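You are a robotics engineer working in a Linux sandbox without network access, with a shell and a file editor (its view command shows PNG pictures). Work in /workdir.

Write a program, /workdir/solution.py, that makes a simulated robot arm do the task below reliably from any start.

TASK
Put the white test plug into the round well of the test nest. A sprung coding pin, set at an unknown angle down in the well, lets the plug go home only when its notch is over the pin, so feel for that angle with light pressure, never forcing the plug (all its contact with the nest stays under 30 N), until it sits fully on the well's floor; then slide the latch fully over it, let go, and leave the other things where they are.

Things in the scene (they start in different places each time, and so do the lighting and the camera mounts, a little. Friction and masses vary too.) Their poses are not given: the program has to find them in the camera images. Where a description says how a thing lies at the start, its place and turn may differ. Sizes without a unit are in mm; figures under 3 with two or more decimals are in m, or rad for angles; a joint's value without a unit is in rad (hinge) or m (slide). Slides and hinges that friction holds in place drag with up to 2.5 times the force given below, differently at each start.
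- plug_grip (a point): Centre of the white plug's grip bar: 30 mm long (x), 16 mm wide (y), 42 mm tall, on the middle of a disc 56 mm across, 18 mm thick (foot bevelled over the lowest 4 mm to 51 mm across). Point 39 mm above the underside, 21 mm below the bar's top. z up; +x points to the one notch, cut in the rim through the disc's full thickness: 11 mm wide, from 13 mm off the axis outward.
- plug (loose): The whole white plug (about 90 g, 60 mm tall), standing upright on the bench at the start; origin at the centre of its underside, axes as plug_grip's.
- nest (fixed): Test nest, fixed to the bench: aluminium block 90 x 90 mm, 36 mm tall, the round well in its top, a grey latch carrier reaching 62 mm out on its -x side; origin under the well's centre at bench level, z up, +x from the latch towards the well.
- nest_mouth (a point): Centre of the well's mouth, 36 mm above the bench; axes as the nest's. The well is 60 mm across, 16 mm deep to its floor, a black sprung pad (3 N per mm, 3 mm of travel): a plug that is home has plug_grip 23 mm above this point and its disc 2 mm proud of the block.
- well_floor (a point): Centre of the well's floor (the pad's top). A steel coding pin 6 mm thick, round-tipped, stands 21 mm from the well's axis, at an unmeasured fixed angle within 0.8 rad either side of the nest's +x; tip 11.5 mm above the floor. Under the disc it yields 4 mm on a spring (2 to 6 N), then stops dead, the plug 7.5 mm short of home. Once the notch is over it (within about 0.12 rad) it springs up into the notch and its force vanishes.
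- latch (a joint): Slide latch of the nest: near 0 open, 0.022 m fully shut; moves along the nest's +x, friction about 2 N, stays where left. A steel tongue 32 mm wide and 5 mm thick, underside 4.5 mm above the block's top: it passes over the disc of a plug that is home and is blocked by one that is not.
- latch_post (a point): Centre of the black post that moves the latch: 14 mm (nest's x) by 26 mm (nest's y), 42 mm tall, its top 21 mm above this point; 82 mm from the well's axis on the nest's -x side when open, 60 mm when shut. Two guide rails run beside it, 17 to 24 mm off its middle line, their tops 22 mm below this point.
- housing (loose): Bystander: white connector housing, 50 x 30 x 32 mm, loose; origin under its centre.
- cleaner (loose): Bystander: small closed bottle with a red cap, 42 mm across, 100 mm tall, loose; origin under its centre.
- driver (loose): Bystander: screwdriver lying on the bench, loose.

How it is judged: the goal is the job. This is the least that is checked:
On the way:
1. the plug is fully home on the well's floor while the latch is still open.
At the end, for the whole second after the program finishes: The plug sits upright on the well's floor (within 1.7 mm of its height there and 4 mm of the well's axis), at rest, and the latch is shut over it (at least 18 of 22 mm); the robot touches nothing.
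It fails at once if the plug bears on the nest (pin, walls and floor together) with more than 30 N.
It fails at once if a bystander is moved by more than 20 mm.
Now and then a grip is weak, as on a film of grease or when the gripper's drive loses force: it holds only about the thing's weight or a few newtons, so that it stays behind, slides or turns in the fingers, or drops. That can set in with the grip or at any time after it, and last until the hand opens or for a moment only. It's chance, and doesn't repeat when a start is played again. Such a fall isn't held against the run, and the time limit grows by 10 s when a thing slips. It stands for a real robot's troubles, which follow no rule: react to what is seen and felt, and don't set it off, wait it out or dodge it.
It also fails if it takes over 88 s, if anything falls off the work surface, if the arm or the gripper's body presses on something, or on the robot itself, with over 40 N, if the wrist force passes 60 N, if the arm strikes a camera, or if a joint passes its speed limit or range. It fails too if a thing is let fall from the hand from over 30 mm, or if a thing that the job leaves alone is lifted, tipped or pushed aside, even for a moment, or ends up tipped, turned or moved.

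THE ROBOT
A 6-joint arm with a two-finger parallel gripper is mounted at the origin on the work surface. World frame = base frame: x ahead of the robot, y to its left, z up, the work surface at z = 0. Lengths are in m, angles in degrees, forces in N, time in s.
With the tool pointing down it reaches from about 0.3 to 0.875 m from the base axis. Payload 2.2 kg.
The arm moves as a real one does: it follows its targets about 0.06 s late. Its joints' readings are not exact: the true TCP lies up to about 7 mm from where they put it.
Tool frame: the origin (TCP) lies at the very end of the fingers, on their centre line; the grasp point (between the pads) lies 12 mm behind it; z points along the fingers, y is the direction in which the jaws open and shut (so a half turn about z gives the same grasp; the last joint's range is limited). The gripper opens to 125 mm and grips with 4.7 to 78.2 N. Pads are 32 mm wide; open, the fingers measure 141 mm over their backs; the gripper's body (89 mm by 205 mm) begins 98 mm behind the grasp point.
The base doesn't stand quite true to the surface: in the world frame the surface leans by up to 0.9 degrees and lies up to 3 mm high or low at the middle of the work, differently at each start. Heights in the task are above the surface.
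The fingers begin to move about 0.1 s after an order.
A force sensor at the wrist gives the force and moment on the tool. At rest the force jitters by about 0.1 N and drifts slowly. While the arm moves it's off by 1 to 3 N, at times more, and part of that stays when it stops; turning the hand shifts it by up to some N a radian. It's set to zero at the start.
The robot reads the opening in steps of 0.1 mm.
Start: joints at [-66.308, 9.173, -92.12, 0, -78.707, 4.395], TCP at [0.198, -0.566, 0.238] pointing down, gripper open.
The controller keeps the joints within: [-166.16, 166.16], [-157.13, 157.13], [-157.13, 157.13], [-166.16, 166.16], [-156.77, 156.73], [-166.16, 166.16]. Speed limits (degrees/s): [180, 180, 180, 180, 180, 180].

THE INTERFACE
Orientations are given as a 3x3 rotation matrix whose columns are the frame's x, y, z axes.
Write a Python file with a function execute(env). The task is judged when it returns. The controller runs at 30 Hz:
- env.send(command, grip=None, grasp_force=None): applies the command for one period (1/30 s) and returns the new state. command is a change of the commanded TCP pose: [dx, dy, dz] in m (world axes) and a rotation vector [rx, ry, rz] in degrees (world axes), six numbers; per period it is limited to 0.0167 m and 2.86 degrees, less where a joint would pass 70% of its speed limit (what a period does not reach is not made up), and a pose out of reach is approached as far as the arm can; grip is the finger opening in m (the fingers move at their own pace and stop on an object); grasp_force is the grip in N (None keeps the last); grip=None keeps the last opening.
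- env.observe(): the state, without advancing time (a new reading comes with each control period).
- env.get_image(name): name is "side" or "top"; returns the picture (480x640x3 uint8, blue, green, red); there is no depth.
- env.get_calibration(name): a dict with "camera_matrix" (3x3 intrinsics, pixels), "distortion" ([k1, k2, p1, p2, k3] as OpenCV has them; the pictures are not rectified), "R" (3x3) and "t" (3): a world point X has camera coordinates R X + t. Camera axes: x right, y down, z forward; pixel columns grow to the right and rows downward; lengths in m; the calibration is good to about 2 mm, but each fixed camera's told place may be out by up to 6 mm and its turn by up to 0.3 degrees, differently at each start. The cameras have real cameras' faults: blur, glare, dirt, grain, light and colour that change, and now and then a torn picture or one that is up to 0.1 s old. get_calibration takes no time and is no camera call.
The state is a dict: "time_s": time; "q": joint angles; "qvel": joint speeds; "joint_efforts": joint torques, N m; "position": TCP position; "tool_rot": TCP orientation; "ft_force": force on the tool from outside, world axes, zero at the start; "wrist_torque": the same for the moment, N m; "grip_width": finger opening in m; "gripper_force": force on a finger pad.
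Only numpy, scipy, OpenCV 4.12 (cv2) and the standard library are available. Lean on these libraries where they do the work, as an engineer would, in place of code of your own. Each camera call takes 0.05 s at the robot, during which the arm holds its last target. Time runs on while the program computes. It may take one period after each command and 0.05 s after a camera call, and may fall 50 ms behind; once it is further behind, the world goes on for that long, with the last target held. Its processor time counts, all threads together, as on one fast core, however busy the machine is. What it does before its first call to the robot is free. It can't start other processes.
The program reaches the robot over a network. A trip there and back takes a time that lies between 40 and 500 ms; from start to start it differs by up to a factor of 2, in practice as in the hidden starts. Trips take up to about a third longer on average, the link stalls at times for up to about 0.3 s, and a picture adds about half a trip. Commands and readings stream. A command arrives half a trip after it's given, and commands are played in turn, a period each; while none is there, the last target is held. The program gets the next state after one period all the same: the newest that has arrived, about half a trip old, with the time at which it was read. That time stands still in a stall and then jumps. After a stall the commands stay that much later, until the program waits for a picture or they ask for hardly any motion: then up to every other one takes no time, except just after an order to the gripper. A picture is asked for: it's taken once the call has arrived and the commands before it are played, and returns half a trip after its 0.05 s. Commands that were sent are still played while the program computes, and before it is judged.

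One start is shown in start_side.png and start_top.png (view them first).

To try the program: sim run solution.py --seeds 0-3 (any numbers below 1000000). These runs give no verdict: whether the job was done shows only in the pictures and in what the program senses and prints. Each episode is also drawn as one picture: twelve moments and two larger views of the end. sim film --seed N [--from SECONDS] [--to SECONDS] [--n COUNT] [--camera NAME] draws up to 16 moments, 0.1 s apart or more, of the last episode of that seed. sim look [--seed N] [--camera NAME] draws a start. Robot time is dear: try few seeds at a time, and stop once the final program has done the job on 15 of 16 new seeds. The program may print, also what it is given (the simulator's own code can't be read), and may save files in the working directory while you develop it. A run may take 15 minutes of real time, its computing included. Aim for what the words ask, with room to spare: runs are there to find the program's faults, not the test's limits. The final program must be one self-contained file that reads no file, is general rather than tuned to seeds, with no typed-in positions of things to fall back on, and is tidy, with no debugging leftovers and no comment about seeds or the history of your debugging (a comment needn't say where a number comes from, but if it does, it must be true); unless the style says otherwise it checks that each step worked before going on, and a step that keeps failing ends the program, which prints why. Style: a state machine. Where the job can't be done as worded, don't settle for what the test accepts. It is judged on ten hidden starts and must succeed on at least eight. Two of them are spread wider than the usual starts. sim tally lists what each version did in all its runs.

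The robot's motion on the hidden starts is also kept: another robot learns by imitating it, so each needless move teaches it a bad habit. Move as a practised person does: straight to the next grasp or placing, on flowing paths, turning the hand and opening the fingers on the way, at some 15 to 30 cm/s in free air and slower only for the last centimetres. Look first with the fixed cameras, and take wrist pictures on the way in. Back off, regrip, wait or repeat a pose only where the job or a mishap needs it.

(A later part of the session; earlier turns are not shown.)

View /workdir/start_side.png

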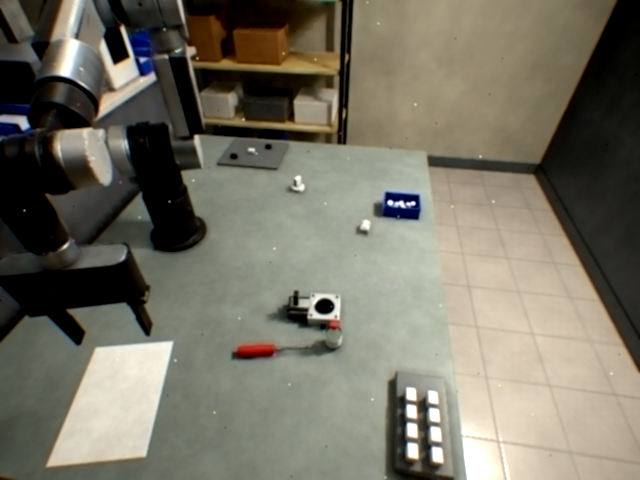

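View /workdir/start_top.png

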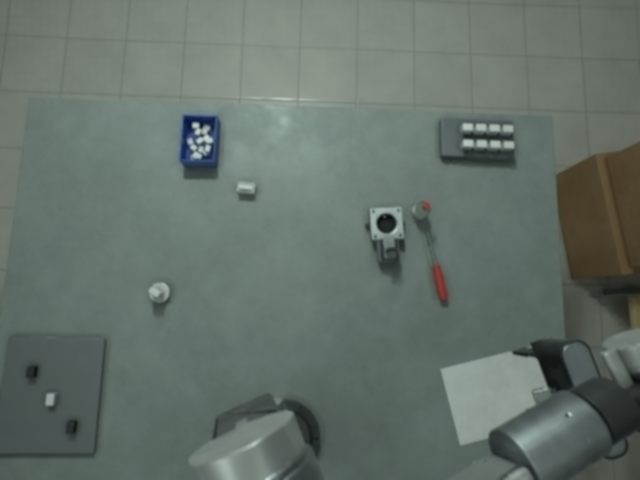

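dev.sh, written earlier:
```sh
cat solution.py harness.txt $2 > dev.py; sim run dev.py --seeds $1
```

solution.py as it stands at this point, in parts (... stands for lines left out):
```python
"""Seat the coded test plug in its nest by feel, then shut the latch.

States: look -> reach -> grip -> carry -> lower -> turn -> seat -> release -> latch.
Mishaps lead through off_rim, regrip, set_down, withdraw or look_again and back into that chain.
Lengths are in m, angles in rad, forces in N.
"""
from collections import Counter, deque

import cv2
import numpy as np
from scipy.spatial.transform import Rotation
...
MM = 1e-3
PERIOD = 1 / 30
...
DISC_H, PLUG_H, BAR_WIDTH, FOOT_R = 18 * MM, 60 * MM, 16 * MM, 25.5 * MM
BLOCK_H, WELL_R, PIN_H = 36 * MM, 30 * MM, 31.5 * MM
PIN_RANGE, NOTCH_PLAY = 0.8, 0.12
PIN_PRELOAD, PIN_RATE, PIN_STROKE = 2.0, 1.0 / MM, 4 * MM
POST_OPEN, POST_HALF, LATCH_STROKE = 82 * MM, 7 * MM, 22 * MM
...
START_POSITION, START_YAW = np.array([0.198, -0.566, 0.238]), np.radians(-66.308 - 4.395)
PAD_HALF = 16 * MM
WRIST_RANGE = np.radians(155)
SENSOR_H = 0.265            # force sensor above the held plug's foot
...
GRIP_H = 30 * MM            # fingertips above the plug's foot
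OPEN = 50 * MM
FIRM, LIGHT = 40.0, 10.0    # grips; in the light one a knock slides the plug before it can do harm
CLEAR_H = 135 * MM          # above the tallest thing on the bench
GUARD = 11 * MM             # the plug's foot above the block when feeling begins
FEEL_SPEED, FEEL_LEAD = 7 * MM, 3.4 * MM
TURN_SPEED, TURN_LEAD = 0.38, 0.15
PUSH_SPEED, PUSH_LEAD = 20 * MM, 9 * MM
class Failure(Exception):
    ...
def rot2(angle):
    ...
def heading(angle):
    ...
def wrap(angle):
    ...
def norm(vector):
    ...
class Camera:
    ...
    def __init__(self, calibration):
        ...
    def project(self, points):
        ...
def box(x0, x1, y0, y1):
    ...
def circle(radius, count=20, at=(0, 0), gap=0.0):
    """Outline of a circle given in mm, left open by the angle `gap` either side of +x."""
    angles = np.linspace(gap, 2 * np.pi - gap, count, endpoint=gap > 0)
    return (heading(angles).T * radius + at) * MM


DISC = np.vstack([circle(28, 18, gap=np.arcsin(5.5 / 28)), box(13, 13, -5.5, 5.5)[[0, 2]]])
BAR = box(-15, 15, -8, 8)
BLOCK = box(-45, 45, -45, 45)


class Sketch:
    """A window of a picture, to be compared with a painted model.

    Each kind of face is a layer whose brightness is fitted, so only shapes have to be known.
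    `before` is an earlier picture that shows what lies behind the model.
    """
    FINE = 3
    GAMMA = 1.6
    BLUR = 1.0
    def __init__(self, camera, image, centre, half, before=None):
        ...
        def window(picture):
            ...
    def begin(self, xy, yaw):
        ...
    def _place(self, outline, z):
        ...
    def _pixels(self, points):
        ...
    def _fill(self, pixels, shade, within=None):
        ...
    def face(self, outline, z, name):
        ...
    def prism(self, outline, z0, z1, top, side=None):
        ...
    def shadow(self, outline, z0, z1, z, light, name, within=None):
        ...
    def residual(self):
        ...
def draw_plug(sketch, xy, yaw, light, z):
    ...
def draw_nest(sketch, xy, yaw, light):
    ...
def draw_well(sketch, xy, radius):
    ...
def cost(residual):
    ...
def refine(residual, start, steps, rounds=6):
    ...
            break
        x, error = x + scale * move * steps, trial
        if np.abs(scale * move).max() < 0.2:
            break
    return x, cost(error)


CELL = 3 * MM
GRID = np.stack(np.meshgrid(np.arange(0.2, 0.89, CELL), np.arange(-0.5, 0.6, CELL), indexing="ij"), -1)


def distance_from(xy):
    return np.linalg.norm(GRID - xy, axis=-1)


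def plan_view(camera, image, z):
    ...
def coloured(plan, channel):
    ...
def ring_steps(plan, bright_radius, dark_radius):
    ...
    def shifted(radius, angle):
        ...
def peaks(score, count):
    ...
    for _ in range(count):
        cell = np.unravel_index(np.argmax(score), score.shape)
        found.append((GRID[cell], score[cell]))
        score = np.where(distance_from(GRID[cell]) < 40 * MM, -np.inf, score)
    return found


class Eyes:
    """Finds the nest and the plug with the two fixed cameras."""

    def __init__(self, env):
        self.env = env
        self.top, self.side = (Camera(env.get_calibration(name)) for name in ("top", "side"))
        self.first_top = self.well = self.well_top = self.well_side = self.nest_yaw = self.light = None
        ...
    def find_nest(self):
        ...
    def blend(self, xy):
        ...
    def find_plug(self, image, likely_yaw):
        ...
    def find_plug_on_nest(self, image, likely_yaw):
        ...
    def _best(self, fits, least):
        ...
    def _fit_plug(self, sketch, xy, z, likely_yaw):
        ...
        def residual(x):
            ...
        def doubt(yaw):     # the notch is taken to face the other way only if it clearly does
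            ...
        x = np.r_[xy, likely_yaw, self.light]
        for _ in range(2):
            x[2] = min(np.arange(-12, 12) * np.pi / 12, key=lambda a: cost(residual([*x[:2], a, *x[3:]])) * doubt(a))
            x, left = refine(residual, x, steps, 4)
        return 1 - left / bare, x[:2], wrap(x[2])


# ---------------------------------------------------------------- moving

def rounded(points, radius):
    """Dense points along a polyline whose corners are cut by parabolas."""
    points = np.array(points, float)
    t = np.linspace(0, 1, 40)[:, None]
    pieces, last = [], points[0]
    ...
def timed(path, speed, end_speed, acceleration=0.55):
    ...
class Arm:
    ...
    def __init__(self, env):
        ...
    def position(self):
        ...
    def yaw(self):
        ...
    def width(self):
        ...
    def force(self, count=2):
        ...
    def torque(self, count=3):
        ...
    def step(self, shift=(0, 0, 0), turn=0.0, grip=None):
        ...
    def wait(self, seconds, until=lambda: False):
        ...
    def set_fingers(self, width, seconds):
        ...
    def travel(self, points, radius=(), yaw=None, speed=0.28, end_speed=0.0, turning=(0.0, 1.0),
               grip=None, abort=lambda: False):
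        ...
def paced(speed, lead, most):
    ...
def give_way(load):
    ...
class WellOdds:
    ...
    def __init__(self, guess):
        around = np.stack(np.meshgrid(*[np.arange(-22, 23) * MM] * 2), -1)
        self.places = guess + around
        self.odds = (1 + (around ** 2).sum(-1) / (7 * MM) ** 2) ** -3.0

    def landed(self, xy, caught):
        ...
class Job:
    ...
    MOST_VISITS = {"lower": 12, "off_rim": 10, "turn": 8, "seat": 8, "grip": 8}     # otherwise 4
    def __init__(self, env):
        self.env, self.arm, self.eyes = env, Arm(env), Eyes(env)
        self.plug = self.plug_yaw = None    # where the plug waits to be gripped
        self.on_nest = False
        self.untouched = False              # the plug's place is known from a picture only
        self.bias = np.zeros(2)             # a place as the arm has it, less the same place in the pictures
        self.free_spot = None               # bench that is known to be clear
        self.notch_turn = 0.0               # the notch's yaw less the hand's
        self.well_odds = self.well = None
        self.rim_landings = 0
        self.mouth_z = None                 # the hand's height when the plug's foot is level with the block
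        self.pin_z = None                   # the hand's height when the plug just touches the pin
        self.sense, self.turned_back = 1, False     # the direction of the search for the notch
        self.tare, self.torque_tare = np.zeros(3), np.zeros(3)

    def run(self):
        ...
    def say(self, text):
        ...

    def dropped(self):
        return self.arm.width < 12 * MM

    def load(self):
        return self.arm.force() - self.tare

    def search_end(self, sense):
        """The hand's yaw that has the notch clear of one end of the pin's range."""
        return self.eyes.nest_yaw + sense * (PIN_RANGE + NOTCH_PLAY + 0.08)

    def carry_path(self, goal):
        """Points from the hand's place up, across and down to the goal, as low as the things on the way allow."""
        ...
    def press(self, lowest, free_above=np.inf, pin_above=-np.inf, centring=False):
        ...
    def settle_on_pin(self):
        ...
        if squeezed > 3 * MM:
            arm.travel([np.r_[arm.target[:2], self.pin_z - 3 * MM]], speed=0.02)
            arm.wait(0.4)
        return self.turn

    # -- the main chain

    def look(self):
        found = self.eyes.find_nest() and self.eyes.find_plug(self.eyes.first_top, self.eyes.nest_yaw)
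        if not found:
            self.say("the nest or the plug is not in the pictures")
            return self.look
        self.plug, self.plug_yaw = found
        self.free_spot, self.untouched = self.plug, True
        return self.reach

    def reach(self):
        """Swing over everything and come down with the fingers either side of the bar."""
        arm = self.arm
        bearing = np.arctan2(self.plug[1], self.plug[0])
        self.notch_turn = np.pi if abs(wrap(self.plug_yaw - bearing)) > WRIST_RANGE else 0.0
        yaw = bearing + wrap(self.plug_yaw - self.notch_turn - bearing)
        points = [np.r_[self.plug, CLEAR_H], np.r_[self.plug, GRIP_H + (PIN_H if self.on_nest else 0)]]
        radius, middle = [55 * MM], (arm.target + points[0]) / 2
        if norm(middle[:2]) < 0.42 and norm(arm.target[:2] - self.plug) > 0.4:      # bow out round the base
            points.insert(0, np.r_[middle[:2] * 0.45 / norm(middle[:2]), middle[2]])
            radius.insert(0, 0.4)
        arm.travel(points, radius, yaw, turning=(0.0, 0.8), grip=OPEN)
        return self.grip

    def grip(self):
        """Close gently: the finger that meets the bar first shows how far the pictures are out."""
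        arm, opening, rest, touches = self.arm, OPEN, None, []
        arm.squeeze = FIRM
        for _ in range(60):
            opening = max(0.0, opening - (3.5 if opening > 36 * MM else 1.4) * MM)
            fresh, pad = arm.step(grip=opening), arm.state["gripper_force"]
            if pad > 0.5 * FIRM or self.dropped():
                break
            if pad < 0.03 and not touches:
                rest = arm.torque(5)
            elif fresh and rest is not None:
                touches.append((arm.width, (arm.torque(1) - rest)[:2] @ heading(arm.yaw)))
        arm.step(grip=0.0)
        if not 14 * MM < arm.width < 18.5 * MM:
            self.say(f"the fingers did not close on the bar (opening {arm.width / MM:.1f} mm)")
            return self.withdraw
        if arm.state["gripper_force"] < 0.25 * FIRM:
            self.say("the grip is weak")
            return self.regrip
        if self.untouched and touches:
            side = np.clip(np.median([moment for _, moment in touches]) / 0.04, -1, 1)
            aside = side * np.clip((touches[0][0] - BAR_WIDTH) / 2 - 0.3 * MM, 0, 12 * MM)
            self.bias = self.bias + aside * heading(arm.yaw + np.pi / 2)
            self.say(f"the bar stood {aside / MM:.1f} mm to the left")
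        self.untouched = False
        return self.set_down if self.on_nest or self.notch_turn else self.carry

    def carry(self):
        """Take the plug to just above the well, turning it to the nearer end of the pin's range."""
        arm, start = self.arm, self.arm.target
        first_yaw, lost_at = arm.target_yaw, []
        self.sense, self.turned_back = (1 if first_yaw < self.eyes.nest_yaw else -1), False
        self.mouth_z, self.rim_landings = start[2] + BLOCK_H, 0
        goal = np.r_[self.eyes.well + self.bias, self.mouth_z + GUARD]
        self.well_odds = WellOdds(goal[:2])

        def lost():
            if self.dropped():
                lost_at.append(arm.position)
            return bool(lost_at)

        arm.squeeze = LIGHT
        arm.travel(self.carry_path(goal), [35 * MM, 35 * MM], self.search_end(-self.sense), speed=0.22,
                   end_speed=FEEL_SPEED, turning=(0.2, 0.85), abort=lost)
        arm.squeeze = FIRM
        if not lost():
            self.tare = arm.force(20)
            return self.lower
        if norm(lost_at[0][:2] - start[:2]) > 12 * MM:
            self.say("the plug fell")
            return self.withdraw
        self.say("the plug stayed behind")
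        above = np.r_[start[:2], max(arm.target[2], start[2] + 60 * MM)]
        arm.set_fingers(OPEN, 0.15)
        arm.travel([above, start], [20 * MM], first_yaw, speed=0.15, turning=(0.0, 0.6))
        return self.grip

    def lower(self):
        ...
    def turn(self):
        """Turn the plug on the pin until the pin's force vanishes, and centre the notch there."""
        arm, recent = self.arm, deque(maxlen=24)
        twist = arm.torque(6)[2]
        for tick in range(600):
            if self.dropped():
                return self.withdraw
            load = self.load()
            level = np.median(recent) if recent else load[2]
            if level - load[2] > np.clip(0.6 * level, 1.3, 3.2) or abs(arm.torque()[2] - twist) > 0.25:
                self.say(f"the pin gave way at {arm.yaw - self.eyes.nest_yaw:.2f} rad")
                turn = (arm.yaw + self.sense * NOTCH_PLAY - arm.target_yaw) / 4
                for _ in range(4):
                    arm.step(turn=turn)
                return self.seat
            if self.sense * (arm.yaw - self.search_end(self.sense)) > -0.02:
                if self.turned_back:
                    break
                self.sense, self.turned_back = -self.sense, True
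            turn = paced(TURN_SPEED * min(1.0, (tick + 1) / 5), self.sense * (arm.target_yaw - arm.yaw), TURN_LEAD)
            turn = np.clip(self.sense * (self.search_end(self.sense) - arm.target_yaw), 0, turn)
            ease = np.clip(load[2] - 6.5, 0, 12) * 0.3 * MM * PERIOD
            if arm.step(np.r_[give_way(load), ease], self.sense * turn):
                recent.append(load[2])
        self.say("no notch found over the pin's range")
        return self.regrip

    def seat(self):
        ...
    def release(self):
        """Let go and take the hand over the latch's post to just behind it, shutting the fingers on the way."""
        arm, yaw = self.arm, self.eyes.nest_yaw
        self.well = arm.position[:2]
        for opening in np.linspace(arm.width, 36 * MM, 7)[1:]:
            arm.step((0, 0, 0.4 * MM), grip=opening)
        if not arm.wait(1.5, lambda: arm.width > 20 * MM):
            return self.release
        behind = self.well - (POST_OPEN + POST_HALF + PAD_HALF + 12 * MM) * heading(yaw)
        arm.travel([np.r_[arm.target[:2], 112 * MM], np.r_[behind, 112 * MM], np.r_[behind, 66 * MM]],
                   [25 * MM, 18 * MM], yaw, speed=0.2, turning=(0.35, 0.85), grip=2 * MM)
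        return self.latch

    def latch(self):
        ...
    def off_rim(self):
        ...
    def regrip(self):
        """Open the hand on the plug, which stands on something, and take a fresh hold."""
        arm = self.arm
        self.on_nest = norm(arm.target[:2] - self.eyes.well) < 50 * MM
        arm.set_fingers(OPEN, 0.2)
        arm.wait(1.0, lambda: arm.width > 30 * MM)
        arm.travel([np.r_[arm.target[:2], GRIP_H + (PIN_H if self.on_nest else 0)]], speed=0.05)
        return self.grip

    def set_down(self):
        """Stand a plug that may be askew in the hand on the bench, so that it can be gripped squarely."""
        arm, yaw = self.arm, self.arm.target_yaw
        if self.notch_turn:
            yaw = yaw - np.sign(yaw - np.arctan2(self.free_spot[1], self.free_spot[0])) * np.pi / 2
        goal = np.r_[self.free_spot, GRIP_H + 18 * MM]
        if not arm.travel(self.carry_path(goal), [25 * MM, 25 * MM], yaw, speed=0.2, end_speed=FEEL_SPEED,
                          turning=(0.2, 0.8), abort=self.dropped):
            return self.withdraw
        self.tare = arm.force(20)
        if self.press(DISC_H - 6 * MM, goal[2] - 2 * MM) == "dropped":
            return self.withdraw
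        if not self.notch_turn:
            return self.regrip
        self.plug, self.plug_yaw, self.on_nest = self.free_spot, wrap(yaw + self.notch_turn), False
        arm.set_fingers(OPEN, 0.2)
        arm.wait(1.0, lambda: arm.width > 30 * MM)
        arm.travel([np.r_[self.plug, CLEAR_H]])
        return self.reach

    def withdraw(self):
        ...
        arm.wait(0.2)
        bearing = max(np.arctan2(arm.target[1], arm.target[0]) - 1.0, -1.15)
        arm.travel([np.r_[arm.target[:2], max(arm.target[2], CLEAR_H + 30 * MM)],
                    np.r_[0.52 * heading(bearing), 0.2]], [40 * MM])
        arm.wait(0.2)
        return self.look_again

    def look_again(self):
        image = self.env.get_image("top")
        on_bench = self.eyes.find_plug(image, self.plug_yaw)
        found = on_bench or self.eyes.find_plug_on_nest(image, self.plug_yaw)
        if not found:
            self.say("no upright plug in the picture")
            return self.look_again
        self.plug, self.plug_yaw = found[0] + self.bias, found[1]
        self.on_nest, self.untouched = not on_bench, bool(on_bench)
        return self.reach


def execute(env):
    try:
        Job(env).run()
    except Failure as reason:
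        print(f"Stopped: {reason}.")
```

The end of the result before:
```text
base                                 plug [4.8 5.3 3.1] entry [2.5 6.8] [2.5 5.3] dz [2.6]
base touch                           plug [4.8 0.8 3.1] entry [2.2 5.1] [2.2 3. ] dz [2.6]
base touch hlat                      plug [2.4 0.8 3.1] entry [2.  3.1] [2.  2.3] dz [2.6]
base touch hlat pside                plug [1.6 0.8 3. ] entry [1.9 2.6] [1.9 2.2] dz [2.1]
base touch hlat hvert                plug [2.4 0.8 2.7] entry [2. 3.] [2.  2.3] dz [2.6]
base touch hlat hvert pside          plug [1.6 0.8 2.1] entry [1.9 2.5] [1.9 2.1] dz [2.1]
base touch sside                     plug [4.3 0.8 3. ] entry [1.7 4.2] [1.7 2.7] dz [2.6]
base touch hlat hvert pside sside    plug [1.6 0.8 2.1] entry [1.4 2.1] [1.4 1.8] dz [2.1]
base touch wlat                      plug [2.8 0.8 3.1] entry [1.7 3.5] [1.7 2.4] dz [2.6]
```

```bash
cd /workdir; cat > t8.py <<'E'
from solution import *
import pickle,glob
d=pickle.load(open(sorted(glob.glob('data/ex*'))[-1],'rb'))
tiles=[]
def tile(cam,im,st,h):
    p,R,w=st['position'],st['tool_rot'],st['grip_width']/2
    u,v=np.round(cam.project(p+[0,0,.06])).astype(int); u=max(u,h); k=560/(2*h)
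    t=cv2.resize((255*(im[v-h:v+h,u-h:u+h]/255)**.6).astype(np.uint8),(560,560),interpolation=cv2.INTER_CUBIC)
    def bx(x,y0,y1,z0,z1):
        P=np.array([[a,b,-c] for a in(-x,x) for b in(y0,y1) for c in(z0,z1)])@R.T+p
        uv=((cam.project(P)-[u-h,v-h]+.5)*k).astype(np.int32); cv2.polylines(t,[cv2.convexHull(uv)],True,(0,0,255))
    bx(.016,w,w+.008,0,.11);bx(.016,-w-.008,-w,0,.11);bx(.03,-.1025,.1025,.11,.18)
    tiles.append(t)
c=Camera(d['cal']['side'])
for i,h in((0,95),(1,45),(6,50)): tile(c,d['P'][i][1]['side'],d['P'][i][2],h)
for f in sorted(glob.glob('data/p*'))[2:5]:
    e=pickle.load(open(f,'rb')); tile(Camera(e['side_cal']),e['side'][0],e['s'],95)
cv2.imwrite('v.png',np.vstack([np.hstack(tiles[:3]),np.hstack(tiles[3:])]))
E
python t8.py
```

View /workdir/v.png

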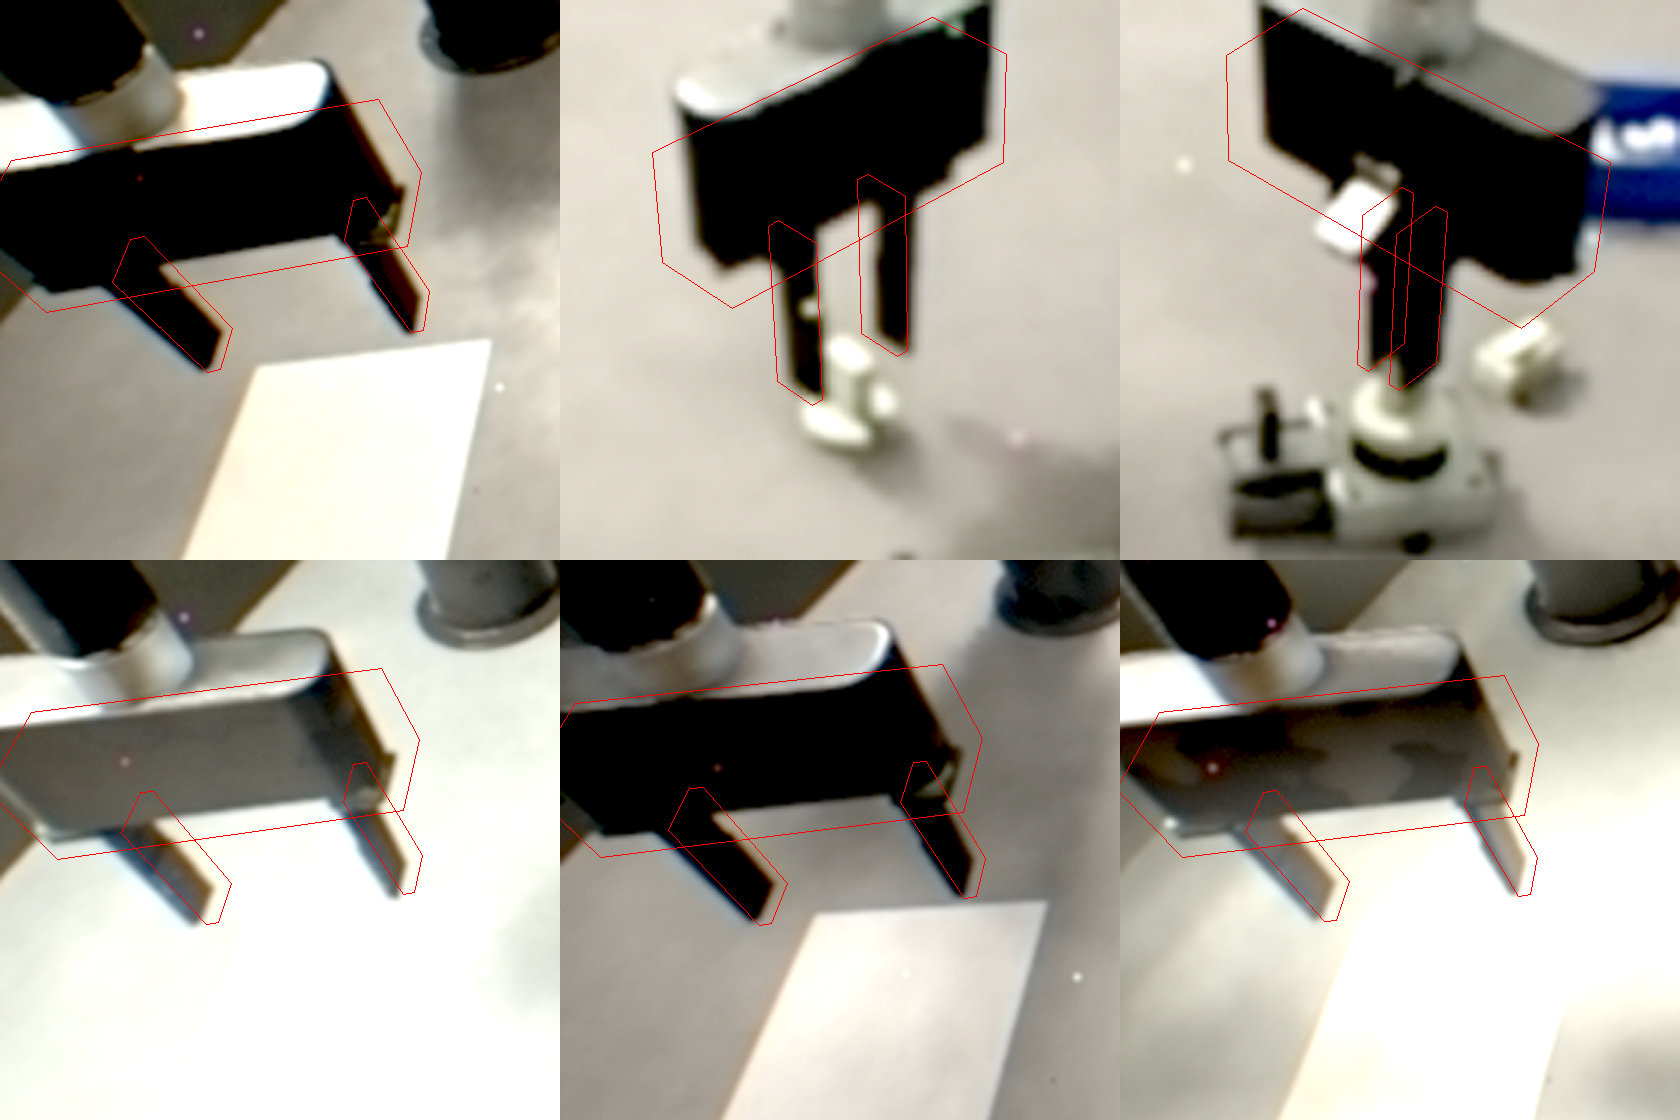

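```bash
cd /workdir; python - <<'E'
s=open('solution.py').read()
def cut(a,b,new=''):
    global s
    i=s.index(a); j=s.index(b,i); s=s[:i]+new+s[j:]
def rep(a,b):
    global s
    assert s.count(a)==1,a; s=s.replace(a,b)
rep("def cost(",'''def draw_hand(sketch, tip, yaw, opening, body_h):
    """The open fingers, and the gripper's body from `body_h` above their tips."""
    sketch.begin(tip[:2], yaw)
    for side in (-1, 1):
        sketch.prism(FINGER + [0, side * (opening / 2 + 4 * MM)], tip[2], tip[2] + 0.13, "finger")
    sketch.prism(BODY, tip[2] + body_h, tip[2] + 0.22, "body")
    return sketch.residual()


def cost(''')
rep("BLOCK = box(-45, 45, -45, 45)\n","BLOCK = box(-45, 45, -45, 45)\nFINGER = box(-16, 16, -4, 4)\nBODY = circle(25, 12) + np.sign(circle(25, 12) + 1e-9) * [0, 75 * MM]\n")
rep("CELL = 3 * MM\n",'''def best_of(residual, starts):
    return min(starts, key=lambda x: cost(residual(x)))


def square_grid(reach, step):
    line = np.arange(-reach, reach + 1, step) * MM
    return np.stack(np.meshgrid(line, line), -1)


CELL = 3 * MM
''')
rep("around = np.stack(np.meshgrid(*[np.arange(-22, 23) * MM] * 2), -1)","around = square_grid(22, 1)")
cut("class Eyes:","# ---------------------------------------------------------------- moving",'''class Survey:
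    """Kalman estimate of the plug's and the well's places and of the small errors of cameras, bench and arm."""
    CAMERA = {"top": 0, "side": 6}      # three shifts and three turns each
    BENCH, ARM = 12, 15                 # height and two slopes; outward, sideways and upward
    THING = {"plug": 18, "well": 20}    # x and y each
    SPREAD = np.r_[([3.3 * MM] * 3 + [0.003] * 3) * 2, 1.8 * MM, 0.007, 0.007, 3 * MM, 3 * MM, 2 * MM, [1.0] * 4]
    UNIT = np.eye(len(SPREAD))

    def __init__(self, cameras):
        self.cameras = cameras
        self.mean, self.covariance = np.zeros(len(self.SPREAD)), np.diag(self.SPREAD ** 2)
        self.near = {}

    def _thing(self, name):
        """Rows that give a thing's true x and y and the bench's height there."""
        i, (x, y) = self.THING[name], self.near[name]
        return np.vstack([self.UNIT[i:i + 2], [1, x - 0.55, y] @ self.UNIT[self.BENCH:self.BENCH + 3]])

    def _arm(self, xy):
        """Rows that give the hand's true place less its reading."""
        rows = self.UNIT[self.ARM:self.ARM + 3]
        return np.vstack([rot2(np.arctan2(xy[1], xy[0])) @ rows[:2], rows[2]])

    def _update(self, row, value, noise):
        surprise, variance = value - row @ self.mean, row @ self.covariance @ row + noise ** 2
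        variance *= max(1.0, surprise ** 2 / variance / 6) ** 2       # an outlier counts for little
        gain = self.covariance @ row / variance
        self.mean = self.mean + gain * surprise
        self.covariance = self.covariance - np.outer(gain, row @ self.covariance)

    def _sighting(self, camera, point, rows, value, noise):
        """Update by a place seen on a level plane; `noise` is across and along the line of sight."""
        i, ray = self.CAMERA[camera], point - self.cameras[camera].centre
        rows = rows + self.UNIT[i:i + 3] + np.cross(self.UNIT[i + 3:i + 6].T, ray).T
        rows = rows[:2] - np.outer(ray[:2] / ray[2], rows[2])
        along = np.arctan2(ray[1], ray[0])
        for direction, spread in zip((heading(along + np.pi / 2), heading(along)), noise):
            self._update(direction @ rows, direction @ value, spread)

    def start(self, name, xy):
        """Forget where a thing was; it is now somewhere near xy."""
        place = slice(self.THING[name], self.THING[name] + 2)
        self.near[name] = self.mean[place] = xy
        self.covariance[place, :] = self.covariance[:, place] = 0
        self.covariance[place, place] = np.eye(2)

    def saw(self, camera, name, point, noise):
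        self._sighting(camera, point, self._thing(name), point[:2], noise)

    def saw_hand(self, camera, read, xy, noise):
        self._sighting(camera, read, self._arm(read), xy - read[:2], noise)

    def felt(self, name, direction, value, noise):
        self._update(direction @ (self._thing(name) - self._arm(self.near[name]))[:2], value, noise)

    def place(self, name):
        """The point of the bench under a thing, as the arm's readings have it."""
        return (self._thing(name) - self._arm(self.near[name])) @ self.mean


class Eyes:
    """Finds the nest, the plug and the hand with the two fixed cameras, and tells the survey."""

    def __init__(self, env):
        self.env = env
        self.top, self.side = (Camera(env.get_calibration(name)) for name in ("top", "side"))
        self.survey = self.first_top = self.first_side = None
        self.well_top = self.well_side = self.nest_yaw = self.light = self.tall = None

    def find_all(self):
        """Place the nest, the plug and the hand; the plug's yaw, or None if something is missing."""
        self.first_top, self.first_side = self.env.get_image("top"), self.env.get_image("side")
        self.survey = Survey({"top": self.top, "side": self.side})
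        hand = self.env.observe()
        found = self._find_nest() and self._find_on_bench(self.first_top, self.nest_yaw)
        if not found:
            return None
        xy, yaw, light = found
        self._report_plug(xy, DISC_H)

        xy = xy + self.well_side - self.well_top
        sketch = Sketch(self.side, self.first_side, np.r_[xy, 28 * MM], 13)

        def residual(x):
            return draw_plug(sketch, x, yaw, light, 0.0)

        xy, _ = refine(residual, best_of(residual, xy + square_grid(6, 3).reshape(-1, 2) * [1, 2]), [MM, 1.5 * MM])
        self.survey.saw("side", "plug", np.r_[xy, 28 * MM], (1.5 * MM, 3.5 * MM))
        self._find_hand(self.first_side, hand, None, (2.5 * MM, 3.5 * MM))
        return yaw

    def sight_hand(self):
        """Look where the open hand really is."""
        image = self.env.get_image("side")
        self._find_hand(image, self.env.observe(), self.first_side, (1 * MM, 3 * MM))

    def find_plug_again(self, likely_yaw):
        """The plug's yaw and whether it is on the nest, or None."""
        image = self.env.get_image("top")
        on_bench = self._find_on_bench(image, likely_yaw)
        found = on_bench or self._find_on_nest(image, likely_yaw)
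        if not found:
            return None
        self._report_plug(found[0], DISC_H if on_bench else PIN_H + DISC_H)
        return found[1], not on_bench

    def _report_plug(self, xy, z):
        self.survey.start("plug", xy)
        self.survey.saw("top", "plug", np.r_[xy, z], (0.8 * MM, 0.8 * MM))

    def _find_nest(self):
        top, side = self.first_top, self.first_side
        from_top, from_side = (ring_steps(plan_view(camera, image, BLOCK_H), 38 * MM, 20 * MM)[..., :4].mean(-1)
                               for camera, image in ((self.top, top), (self.side, side)))
        both = np.maximum(from_top, 0) * np.maximum(cv2.dilate(from_side, np.ones((15, 15), np.uint8)), 0)
        (xy, strength), = peaks(both, 1)
        if strength < 0.05:
            return False

        sketch = Sketch(self.top, top, np.r_[xy, BLOCK_H], 44)
        yaw = best_of(lambda a: draw_nest(sketch, xy, a, (0, 0)), np.arange(-12, 12) * np.pi / 12)
        sketch = Sketch(self.top, top, np.r_[xy - 28 * MM * heading(yaw), BLOCK_H], 33)
        light = best_of(lambda run: draw_nest(sketch, xy, yaw, run), 0.6 * heading(np.arange(8) * np.pi / 4).T)
        fit, _ = refine(lambda x: draw_nest(sketch, x[:2], x[2], x[3:]), [*xy, yaw, *light],
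                        [MM, MM, 0.02, 0.08, 0.08], 5)
        self.well_top, self.nest_yaw, self.light = fit[:2], fit[2], fit[3:]

        (xy, _), = peaks(np.where(distance_from(self.well_top) < 30 * MM, from_side, -np.inf), 1)
        sketch = Sketch(self.side, side, np.r_[xy, BLOCK_H], 11)
        fit, _ = refine(lambda x: draw_well(sketch, x[:2], x[2]), [*xy, 28 * MM], [MM] * 3)
        self.well_side = fit[:2]

        self.survey.start("well", self.well_top)
        self.survey.saw("top", "well", np.r_[self.well_top, BLOCK_H], (0.8 * MM, 0.8 * MM))
        self.survey.saw("side", "well", np.r_[self.well_side, BLOCK_H], (1 * MM, 1.5 * MM))
        post = self.well_top - POST_OPEN * heading(self.nest_yaw)
        self.tall = np.vstack([post, GRID[coloured(plan_view(self.top, top, 0.1), 2)]])     # the bottle's cap is red
        return True

    def _find_on_bench(self, image, likely_yaw):
        """Try the plug's model on the round bright spots within reach, outside the nest and the blue bin."""
        plan = plan_view(self.top, image, DISC_H)
        score = ring_steps(plan, 22 * MM, 35 * MM)[..., 2:6].mean(-1)
        blue = cv2.morphologyEx(coloured(plan, 0).astype(np.uint8), cv2.MORPH_CLOSE, np.ones((27, 27), np.uint8))
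        score[(blue > 0) | (distance_from(self.well_top) < 65 * MM) | (np.abs(distance_from(0) - 0.575) > 0.295)] = 0
        best, found = 0.8, None
        for xy, strength in peaks(score, 4):
            share, fit = self._fit_plug(Sketch(self.top, image, np.r_[xy, 25 * MM], 16), xy, 0.0, likely_yaw)
            merit = share + 0.5 * min(strength, 0.2) - 0.04
            if merit > best:
                best, found = merit, fit
            if best > 0.9:
                break
        return found

    def _find_on_nest(self, image, likely_yaw):
        z = PIN_H - 4 * MM
        sketch = Sketch(self.top, image, np.r_[self.well_top, BLOCK_H], 32, self.first_top)
        xy = best_of(lambda p: draw_plug(sketch, p, likely_yaw, (0, 0), z),
                     self.well_top + square_grid(48, 8).reshape(-1, 2))
        sketch = Sketch(self.top, image, np.r_[xy, z + 25 * MM], 16, self.first_top)
        share, fit = self._fit_plug(sketch, xy, z, likely_yaw)
        return fit if share > 0.5 else None

    def _fit_plug(self, sketch, xy, z, likely_yaw):
        """The share of the window that the plug's model explains; and its place, yaw and light."""
        def residual(x):
            return draw_plug(sketch, x[:2], x[2], x[3:], z)

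        def doubt(yaw):     # the notch is taken to face the other way only if it clearly does
            return 1.5 if abs(wrap(yaw - likely_yaw)) > np.pi / 2 else 1.0

        sketch.begin(xy, 0)
        bare = cost(sketch.residual())
        x = np.r_[xy, likely_yaw, self.light]
        for _ in range(2):
            x[2] = min(np.arange(-12, 12) * np.pi / 12, key=lambda a: cost(residual([*x[:2], a, *x[3:]])) * doubt(a))
            x, left = refine(residual, x, [MM, MM, 0.08, 0.08, 0.08], 4)
        return 1 - left / bare, (x[:2], wrap(x[2]), x[3:])

    def _find_hand(self, image, state, before, noise):
        axes, opening, up = np.asarray(state["tool_rot"]), state["grip_width"], 35 * MM
        read, yaw = state["position"] - up * axes[:, 2], np.arctan2(axes[1, 0], axes[0, 0])
        ends = self.side.project(read + np.outer([-1, 1], axes[:, 1]) * (opening / 2 + 8 * MM))
        scale = self.side.matrix[0, 0] / norm(read - self.side.centre)
        sketch = Sketch(self.side, image, read, int(norm(ends[1] - ends[0]) / 2 + 40 * MM * scale), before)

        def residual(x):
            return draw_hand(sketch, np.r_[x[:2], read[2] - up], yaw, opening, x[2])

        starts = [np.r_[read[:2] + shift, 0.12] for shift in square_grid(12, 6).reshape(-1, 2)]
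        fit, _ = refine(residual, best_of(residual, starts), [MM, 1.5 * MM, 2 * MM])
        self.survey.saw_hand("side", read, fit[:2], noise)


''')
# the job
rep('''        self.plug = self.plug_yaw = None    # where the plug waits to be gripped
        self.on_nest = False
        self.untouched = False              # the plug's place is known from a picture only
        self.bias = np.zeros(2)             # a place as the arm has it, less the same place in the pictures
        self.free_spot = None               # bench that is known to be clear
''','''        self.plug = self.plug_yaw = None    # the bench under the plug that waits to be gripped, and its yaw
        self.on_nest = False
        self.untouched = False              # the plug's place is known from pictures only
        self.hand_seen = False
        self.free_spot = None               # bench that is known to be clear
        self.offset = 0.0                   # the plug's axis along the hand's x
''')
rep('''    def search_end(self''','''    def grip_point(self):
        return self.plug + [0, 0, GRIP_H + (PIN_H if self.on_nest else 0)]

    def about_plug(self, turn):
        """The hand's shift that keeps the plug's axis still during a turn."""
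        yaw = self.arm.target_yaw
        return self.offset * (heading(yaw) - heading(yaw + turn))

    def search_end(self''')
cut("    def look(self):","    def grip(self):",'''    def look(self):
        self.plug_yaw = self.eyes.find_all()
        if self.plug_yaw is None:
            self.say("the nest or the plug is not in the pictures")
            return self.look
        self.plug, self.untouched = self.eyes.survey.place("plug"), True
        return self.reach

    def reach(self):
        """Swing over everything and come down with the fingers either side of the bar, or at first just above it."""
        arm = self.arm
        bearing = np.arctan2(self.plug[1], self.plug[0])
        self.notch_turn = np.pi if abs(wrap(self.plug_yaw - bearing)) > WRIST_RANGE else 0.0
        yaw = bearing + wrap(self.plug_yaw - self.notch_turn - bearing)
        goal = self.grip_point() if self.hand_seen else self.plug + [0, 0, PLUG_H + 30 * MM]
        points = [np.r_[goal[:2], CLEAR_H], goal]
        radius, middle = [55 * MM], (arm.target + points[0]) / 2
        if norm(middle[:2]) < 0.42 and norm(arm.target - goal) > 0.4:       # bow out round the base
            points.insert(0, np.r_[middle[:2] * 0.45 / norm(middle[:2]), middle[2]])
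            radius.insert(0, 0.4)
        arm.travel(points, radius, yaw, turning=(0.0, 0.8), grip=OPEN)
        return self.grip if self.hand_seen else self.aim

    def aim(self):
        """See where the hand really is, and centre it on the bar on the way down."""
        self.arm.wait(0.13)
        self.eyes.sight_hand()
        self.plug = self.free_spot = self.eyes.survey.place("plug")
        self.hand_seen = True
        self.arm.travel([self.plug + [0, 0, PLUG_H], self.grip_point()], [20 * MM], speed=0.15)
        return self.grip

''')
cut("        if self.untouched and touches:","        self.untouched = False\n        return",'''        if self.untouched:
            aside, left = 0.0, heading(arm.yaw + np.pi / 2)
            if touches:
                side = np.clip(np.median([moment for _, moment in touches]) / 0.04, -1, 1)
                aside = side * np.clip((touches[0][0] - BAR_WIDTH) / 2 - 0.3 * MM, 0, 15 * MM)
            self.eyes.survey.felt("plug", left, arm.position[:2] @ left + aside, 1 * MM)
            self.offset = (self.eyes.survey.place("plug") - arm.position)[:2] @ heading(arm.yaw)
''')
rep('''        self.mouth_z, self.rim_landings = start[2] + BLOCK_H, 0
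        goal = np.r_[self.eyes.well + self.bias, self.mouth_z + GUARD]
''','''        well, yaw = self.eyes.survey.place("well"), self.search_end(-self.sense)
        self.mouth_z, self.rim_landings = well[2] + BLOCK_H + GRIP_H, 0
        goal = np.r_[well[:2] - self.offset * heading(yaw), self.mouth_z + GUARD]
''')
rep("[35 * MM, 35 * MM], self.search_end(-self.sense), speed=0.22,\n                   end_speed","[35 * MM, 35 * MM], yaw, speed=0.22, end_speed")
rep("end_speed=FEEL_SPEED, turning=(0.2, 0.85)","end_speed=FEEL_SPEED,\n                   turning=(0.2, 0.85)")
rep("                    arm.step(turn=turn)","                    arm.step(np.r_[self.about_plug(turn), 0], turn)")
rep("turn = np.clip(self.sense * (self.search_end(self.sense) - arm.target_yaw), 0, turn)","turn = self.sense * np.clip(self.sense * (self.search_end(self.sense) - arm.target_yaw), 0, turn)")
rep("np.r_[give_way(load), ease], self.sense * turn)","np.r_[give_way(load) + self.about_plug(turn), ease], turn)")
rep("self.well = arm.position[:2]\n","self.well = arm.position[:2] + self.offset * heading(arm.yaw)\n")
rep('''self.on_nest = norm(arm.target[:2] - self.eyes.well) < 50 * MM
''','''self.on_nest = norm(arm.target[:2] - self.eyes.well_top) < 60 * MM
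        self.plug = np.r_[arm.target[:2], self.eyes.survey.place("well" if self.on_nest else "plug")[2]]
''')
rep("arm.travel([np.r_[arm.target[:2], GRIP_H + (PIN_H if self.on_nest else 0)]], speed=0.05)","arm.travel([self.grip_point()], speed=0.05)")
rep("goal = np.r_[self.free_spot, GRIP_H + 18 * MM]","goal = self.free_spot + [0, 0, GRIP_H + 18 * MM]")
rep("arm.travel([np.r_[self.plug, CLEAR_H]])","arm.travel([np.r_[self.plug[:2], CLEAR_H]])")
cut("    def look_again","def execute",'''    def look_again(self):
        found = self.eyes.find_plug_again(self.plug_yaw)
        if not found:
            self.say("no upright plug in the picture")
            return self.look_again
        self.plug, (self.plug_yaw, self.on_nest) = self.eyes.survey.place("plug"), found
        self.untouched, self.offset = not self.on_nest, 0.0
        return self.reach


''')
rep("reach -> grip","reach -> aim -> grip")
open('solution.py','w').write(s)
h=open('harness.txt').read()
h=h.replace("eyes={k:v for k,v in vars(j.eyes).items() if k in('well','well_top','well_side','nest_yaw')}","eyes=dict({k:v for k,v in vars(j.eyes).items() if k in('well_top','well_side','nest_yaw')},well=j.eyes.survey.place('well')[:2],w3=j.eyes.survey.place('well'))")
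h=h.replace("    finally:\n","    finally:\n        if j.well is not None: print('offset %.1f well err'%(j.offset*1e3),np.round((j.well-j.eyes.survey.place('well')[:2])*1e3,1))\n")
open('harness.txt','w').write(h)
E
cat > t5.py <<'E'
from solution import *
import solution as S
import pickle,glob,time,sys
np.set_printoptions(precision=1,suppress=True,linewidth=200)
class E:
    def __init__(s,cal,im,st): s.cal,s.im,s.st=cal,im,st
    def get_calibration(s,n): return s.cal[n]
    def get_image(s,n): return s.im[n]
    def observe(s): return s.st
U=[]
ou=Survey._update
def u(self,row,value,noise):
    U.append(((value-row@self.mean)*1e3,1e3*np.sqrt(row@self.covariance@row+noise**2))); ou(self,row,value,noise)
Survey._update=u
if __name__=='__main__':
  A=[]
  for f in sorted(glob.glob('data/p*')):
    d=pickle.load(open(f,'rb')); U.clear()
    e=Eyes(E({n:d[n+'_cal'] for n in('top','side')},{n:d[n][0] for n in('top','side')},d['s'])); t=time.time(); y=e.find_all()
    a=np.array(U)[[2,3,6,7,8,9]]; A.append(a[:,0]); print(round(np.degrees(y)),a[:,0],e.survey.place('well')*1e3-np.r_[e.well_top*1e3,0],round(time.time()-t,2))
  print('expected',a[:,1],'mean',np.mean(A,0),'sd',np.std(A,0))
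E
OMP_NUM_THREADS=1 python t5.py
```

```text
21 [ 6.3  2.6 -0.2  1.5  3.3  0. ] [-2.9  1.7  0.2] 0.62
-46 [ -5.3 -18.1  -1.3   4.3   1.4   7.3] [ 5.6 -6.2 -2.2] 0.46
5 [ 1.7 -5.9  4.1  1.4  4.5  4.4] [ 2.5 -0.4 -1. ] 0.47
10 [10.1  1.5  2.8 -0.1  0.9 -0.4] [-5.2  0.2  0. ] 0.63
38 [-8.4  0.8  2.3  4.4  6.3  2.6] [ 7.3  2.9 -1. ] 0.48
31 [ 0.9  6.7  1.3 12.   1.9  3.3] [ 1.5  2.  -1.6] 0.45
0 [ 6.2  1.2  2.2 -2.6  3.2  5.6] [-0.8  1.6 -0.5] 0.58
1 [ -3.1  -3.1   1.9 -10.3   5.   -5.5] [0.4 4.4 1.5] 0.44
15 [ 8.6  3.   3.5 -0.2  8.5 -0.3] [-3.2  5.2  0.5] 0.63
-35 [-5.9  5.1 -4.1  1.6  3.2  6.6] [ 5.7  2.6 -0. ] 0.6
-7 [-1.4 -3.2 -0.7  2.4  2.6  8.2] [ 4.7 -1.2 -1.4] 0.56
-27 [ 4.9 -0.3 -1.  -3.5  2.9  3.3] [-0.8  0.6 -0.1] 0.47
3 [-3.1 -2.8  0.7  1.1  0.9  5.3] [ 4.1 -1.1 -0.9] 0.5
expected [7.1 8.9 2.4 4.9 5.  6.5] mean [ 0.9 -1.   0.9  0.9  3.4  3.1] sd [5.7 6.  2.2 4.9 2.1 3.7]
```

```bash
cd /workdir; cat > t9.py <<'E'
from t5 import *
od=S.draw_hand; last=[]
def dh(sk,*a): r=od(sk,*a); last[:]=[sk,r,a]; return r
S.draw_hand=dh
orf=S.refine
def rf(res,*a): x,c=orf(res,*a); res(x); return x,c
S.refine=rf
T=[]
for f in sorted(glob.glob('data/p*'))[:6]:
    d=pickle.load(open(f,'rb'))
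    e=Eyes(E({n:d[n+'_cal'] for n in('top','side')},{n:d[n][0] for n in('top','side')},d['s'])); e.find_all()
    sk,r,a=last; print(a[3]); a=(sk.level*275-20).reshape(sk.size,-1); r=r.reshape(a.shape)
    up=lambda x:cv2.resize(np.clip(x,0,255).astype(np.uint8),(270,270),interpolation=cv2.INTER_CUBIC)
    T.append(np.hstack([up(a),up(a-r),up(128+2*r)]))
cv2.imwrite('v.png',np.vstack([np.hstack(T[i:i+2]) for i in(0,2,4)]))
E
python t9.py
```

View /workdir/v.png

```text
0.12744640172637886
0.12210540174384074
0.11887655798879644
0.12623375874850423
0.12555775884451237
0.12698159085127822
```

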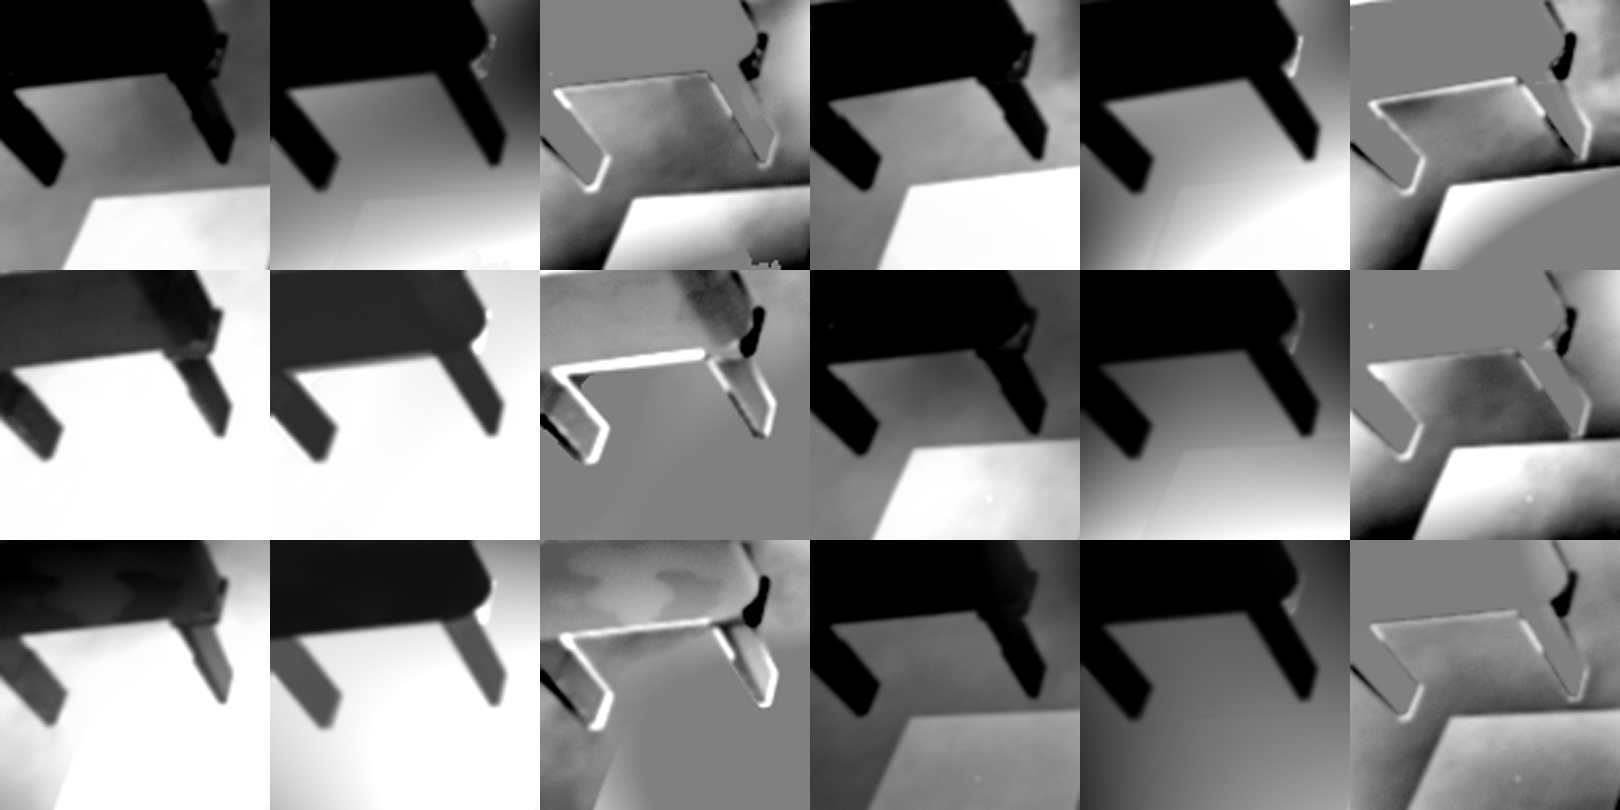

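```bash
cd /workdir; for s in 2 9 0 10; do sh dev.sh $s | grep -v -e drawn -e ' run$' -e printed; done
cat > t10.py <<'E'
from t5 import *
od=S.draw_hand; last=[]
def dh(sk,*a): r=od(sk,*a); last[:]=[sk,r,a]; return r
S.draw_hand=dh
orf=S.refine
def rf(res,*a): x,c=orf(res,*a); res(x); return x,c
S.refine=rf
T=[]
for f in sorted(glob.glob('data/r*'))[int(sys.argv[1]):]:
    d=pickle.load(open(f,'rb'));P=d['P'];U.clear()
    env=E(d['cal'],{'top':P[0]['im'],'side':P[1]['im']},P[1]['st']); e=Eyes(env); e.find_all()
    env.im['side']=P[2]['im']; env.st=P[2]['st']; e.sight_hand()
    print(np.array(U)[[2,3,6,7,8,9,10,11],0],e.survey.mean[15:18]*1e3)
    sk,r,a=last; a=(sk.level*275-20).reshape(sk.size,-1); r=r.reshape(a.shape)
    up=lambda x:cv2.resize(np.clip(x,0,255).astype(np.uint8),(200,200),interpolation=cv2.INTER_CUBIC)
    T.append(np.hstack([up(a),up(a-r)]))
T+=[T[0]*0]*(-len(T)%4)
cv2.imwrite('v.png',np.vstack([np.hstack(T[i:i+4]) for i in range(0,len(T),4)]))
E
python t10.py -4
```

View /workdir/v.png

```text
seed 2: ran (24.85 s, 0.73 s of it while the program computed)
  peaks (forces smoothed over 0.04 s; joint_speed as a share of its limit): {'wrist_N': 18.23, 'joint_speed': 0.34}
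    [look 0.0] [reach 0.0] [aim 4.7] [grip 5.8] [carry 6.8] [lower 9.5]  11.8 s  felt hard, 1.4 mm below the expected mouth
    [off_rim 11.8]  11.9 s  shifting the plug by [1. 5.] mm
    [lower 12.3]  14.0 s  felt pin, 7.8 mm below the expected mouth
    [turn 14.0]  16.4 s  the pin gave way at 0.19 rad
    [seat 16.6]  18.6 s  felt floor, 12.6 mm below the pin's tip
    [release 18.6] [latch 20.5]  22.5 s  the latch slid 19.8 mm and stopped -3.1 mm past its expected end
     23.4 s  done: the plug is home and the latch is shut
    offset -1.2 well err [1.5 4. ]
seed 9: ran (25.05 s, 0.82 s of it while the program computed)
  peaks (forces smoothed over 0.04 s; joint_speed as a share of its limit): {'wrist_N': 15.12, 'joint_speed': 0.21}
    [look 0.0] [reach 0.0] [aim 5.3] [grip 6.5] [carry 7.4] [lower 10.4]  12.7 s  felt pin, 0.8 mm below the expected mouth
    [turn 12.7]  16.3 s  the pin gave way at 0.27 rad
    [seat 16.5]  18.4 s  felt floor, 13.2 mm below the pin's tip
    [release 18.4] [latch 20.3]  22.7 s  the latch slid 19.2 mm and stopped 0.1 mm past its expected end
     23.6 s  done: the plug is home and the latch is shut
    offset -0.1 well err [ 0.4 -0.2]
seed 0: ran (24.39 s, 0.47 s of it while the program computed)
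  peaks (forces smoothed over 0.04 s; joint_speed as a share of its limit): {'wrist_N': 20.24, 'joint_speed': 0.46}
    [look 0.0] [reach 0.0] [aim 5.0] [grip 6.1] [carry 7.1] [lower 9.7]  14.3 s  felt pin, 8.5 mm below the expected mouth
    [turn 14.3]  15.0 s  the pin gave way at 0.86 rad
    [seat 15.2]  17.9 s  felt floor, 13.1 mm below the pin's tip
    [release 17.9] [latch 19.9]  22.1 s  the latch slid 19.3 mm and stopped -2.3 mm past its expected end
     22.9 s  done: the plug is home and the latch is shut
    offset -0.0 well err [ 3.7 -0.5]
seed 10: ran (27.22 s, 0.36 s of it while the program computed)
  peaks (forces smoothed over 0.04 s; joint_speed as a share of its limit): {'wrist_N': 17.31, 'joint_speed': 0.21}
    [look 0.0] [reach 0.0] [aim 4.8] [grip 6.0] [carry 7.0] [lower 10.4]  15.8 s  felt pin, 9.1 mm below the expected mouth
    [turn 15.8]  18.4 s  the pin gave way at 0.15 rad
    [seat 18.5]  20.4 s  felt floor, 12.7 mm below the pin's tip
    [release 20.4] [latch 22.4]  24.8 s  the latch slid 21.7 mm and stopped -0.6 mm past its expected end
     25.7 s  done: the plug is home and the latch is shut
    offset -0.4 well err [4.2 2.8]
[ 0.  -1.4  1.9  5.1 -1.5 -3.1 -7.1  6.5] [3.5 0.5 0.7]
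[10.1  1.5  2.8 -0.1  0.9  0.8 -4.3 10.7] [2.7 0.2 1.3]
[ 6.3  2.6 -0.2  1.5  3.4 -0.3 -6.7  8.6] [ 3.9 -1.3  1.1]
[ 0.9  6.7  1.3 12.   1.9  4.8 -6.3  6.9] [ 2.5 -1.4  1.4]
```

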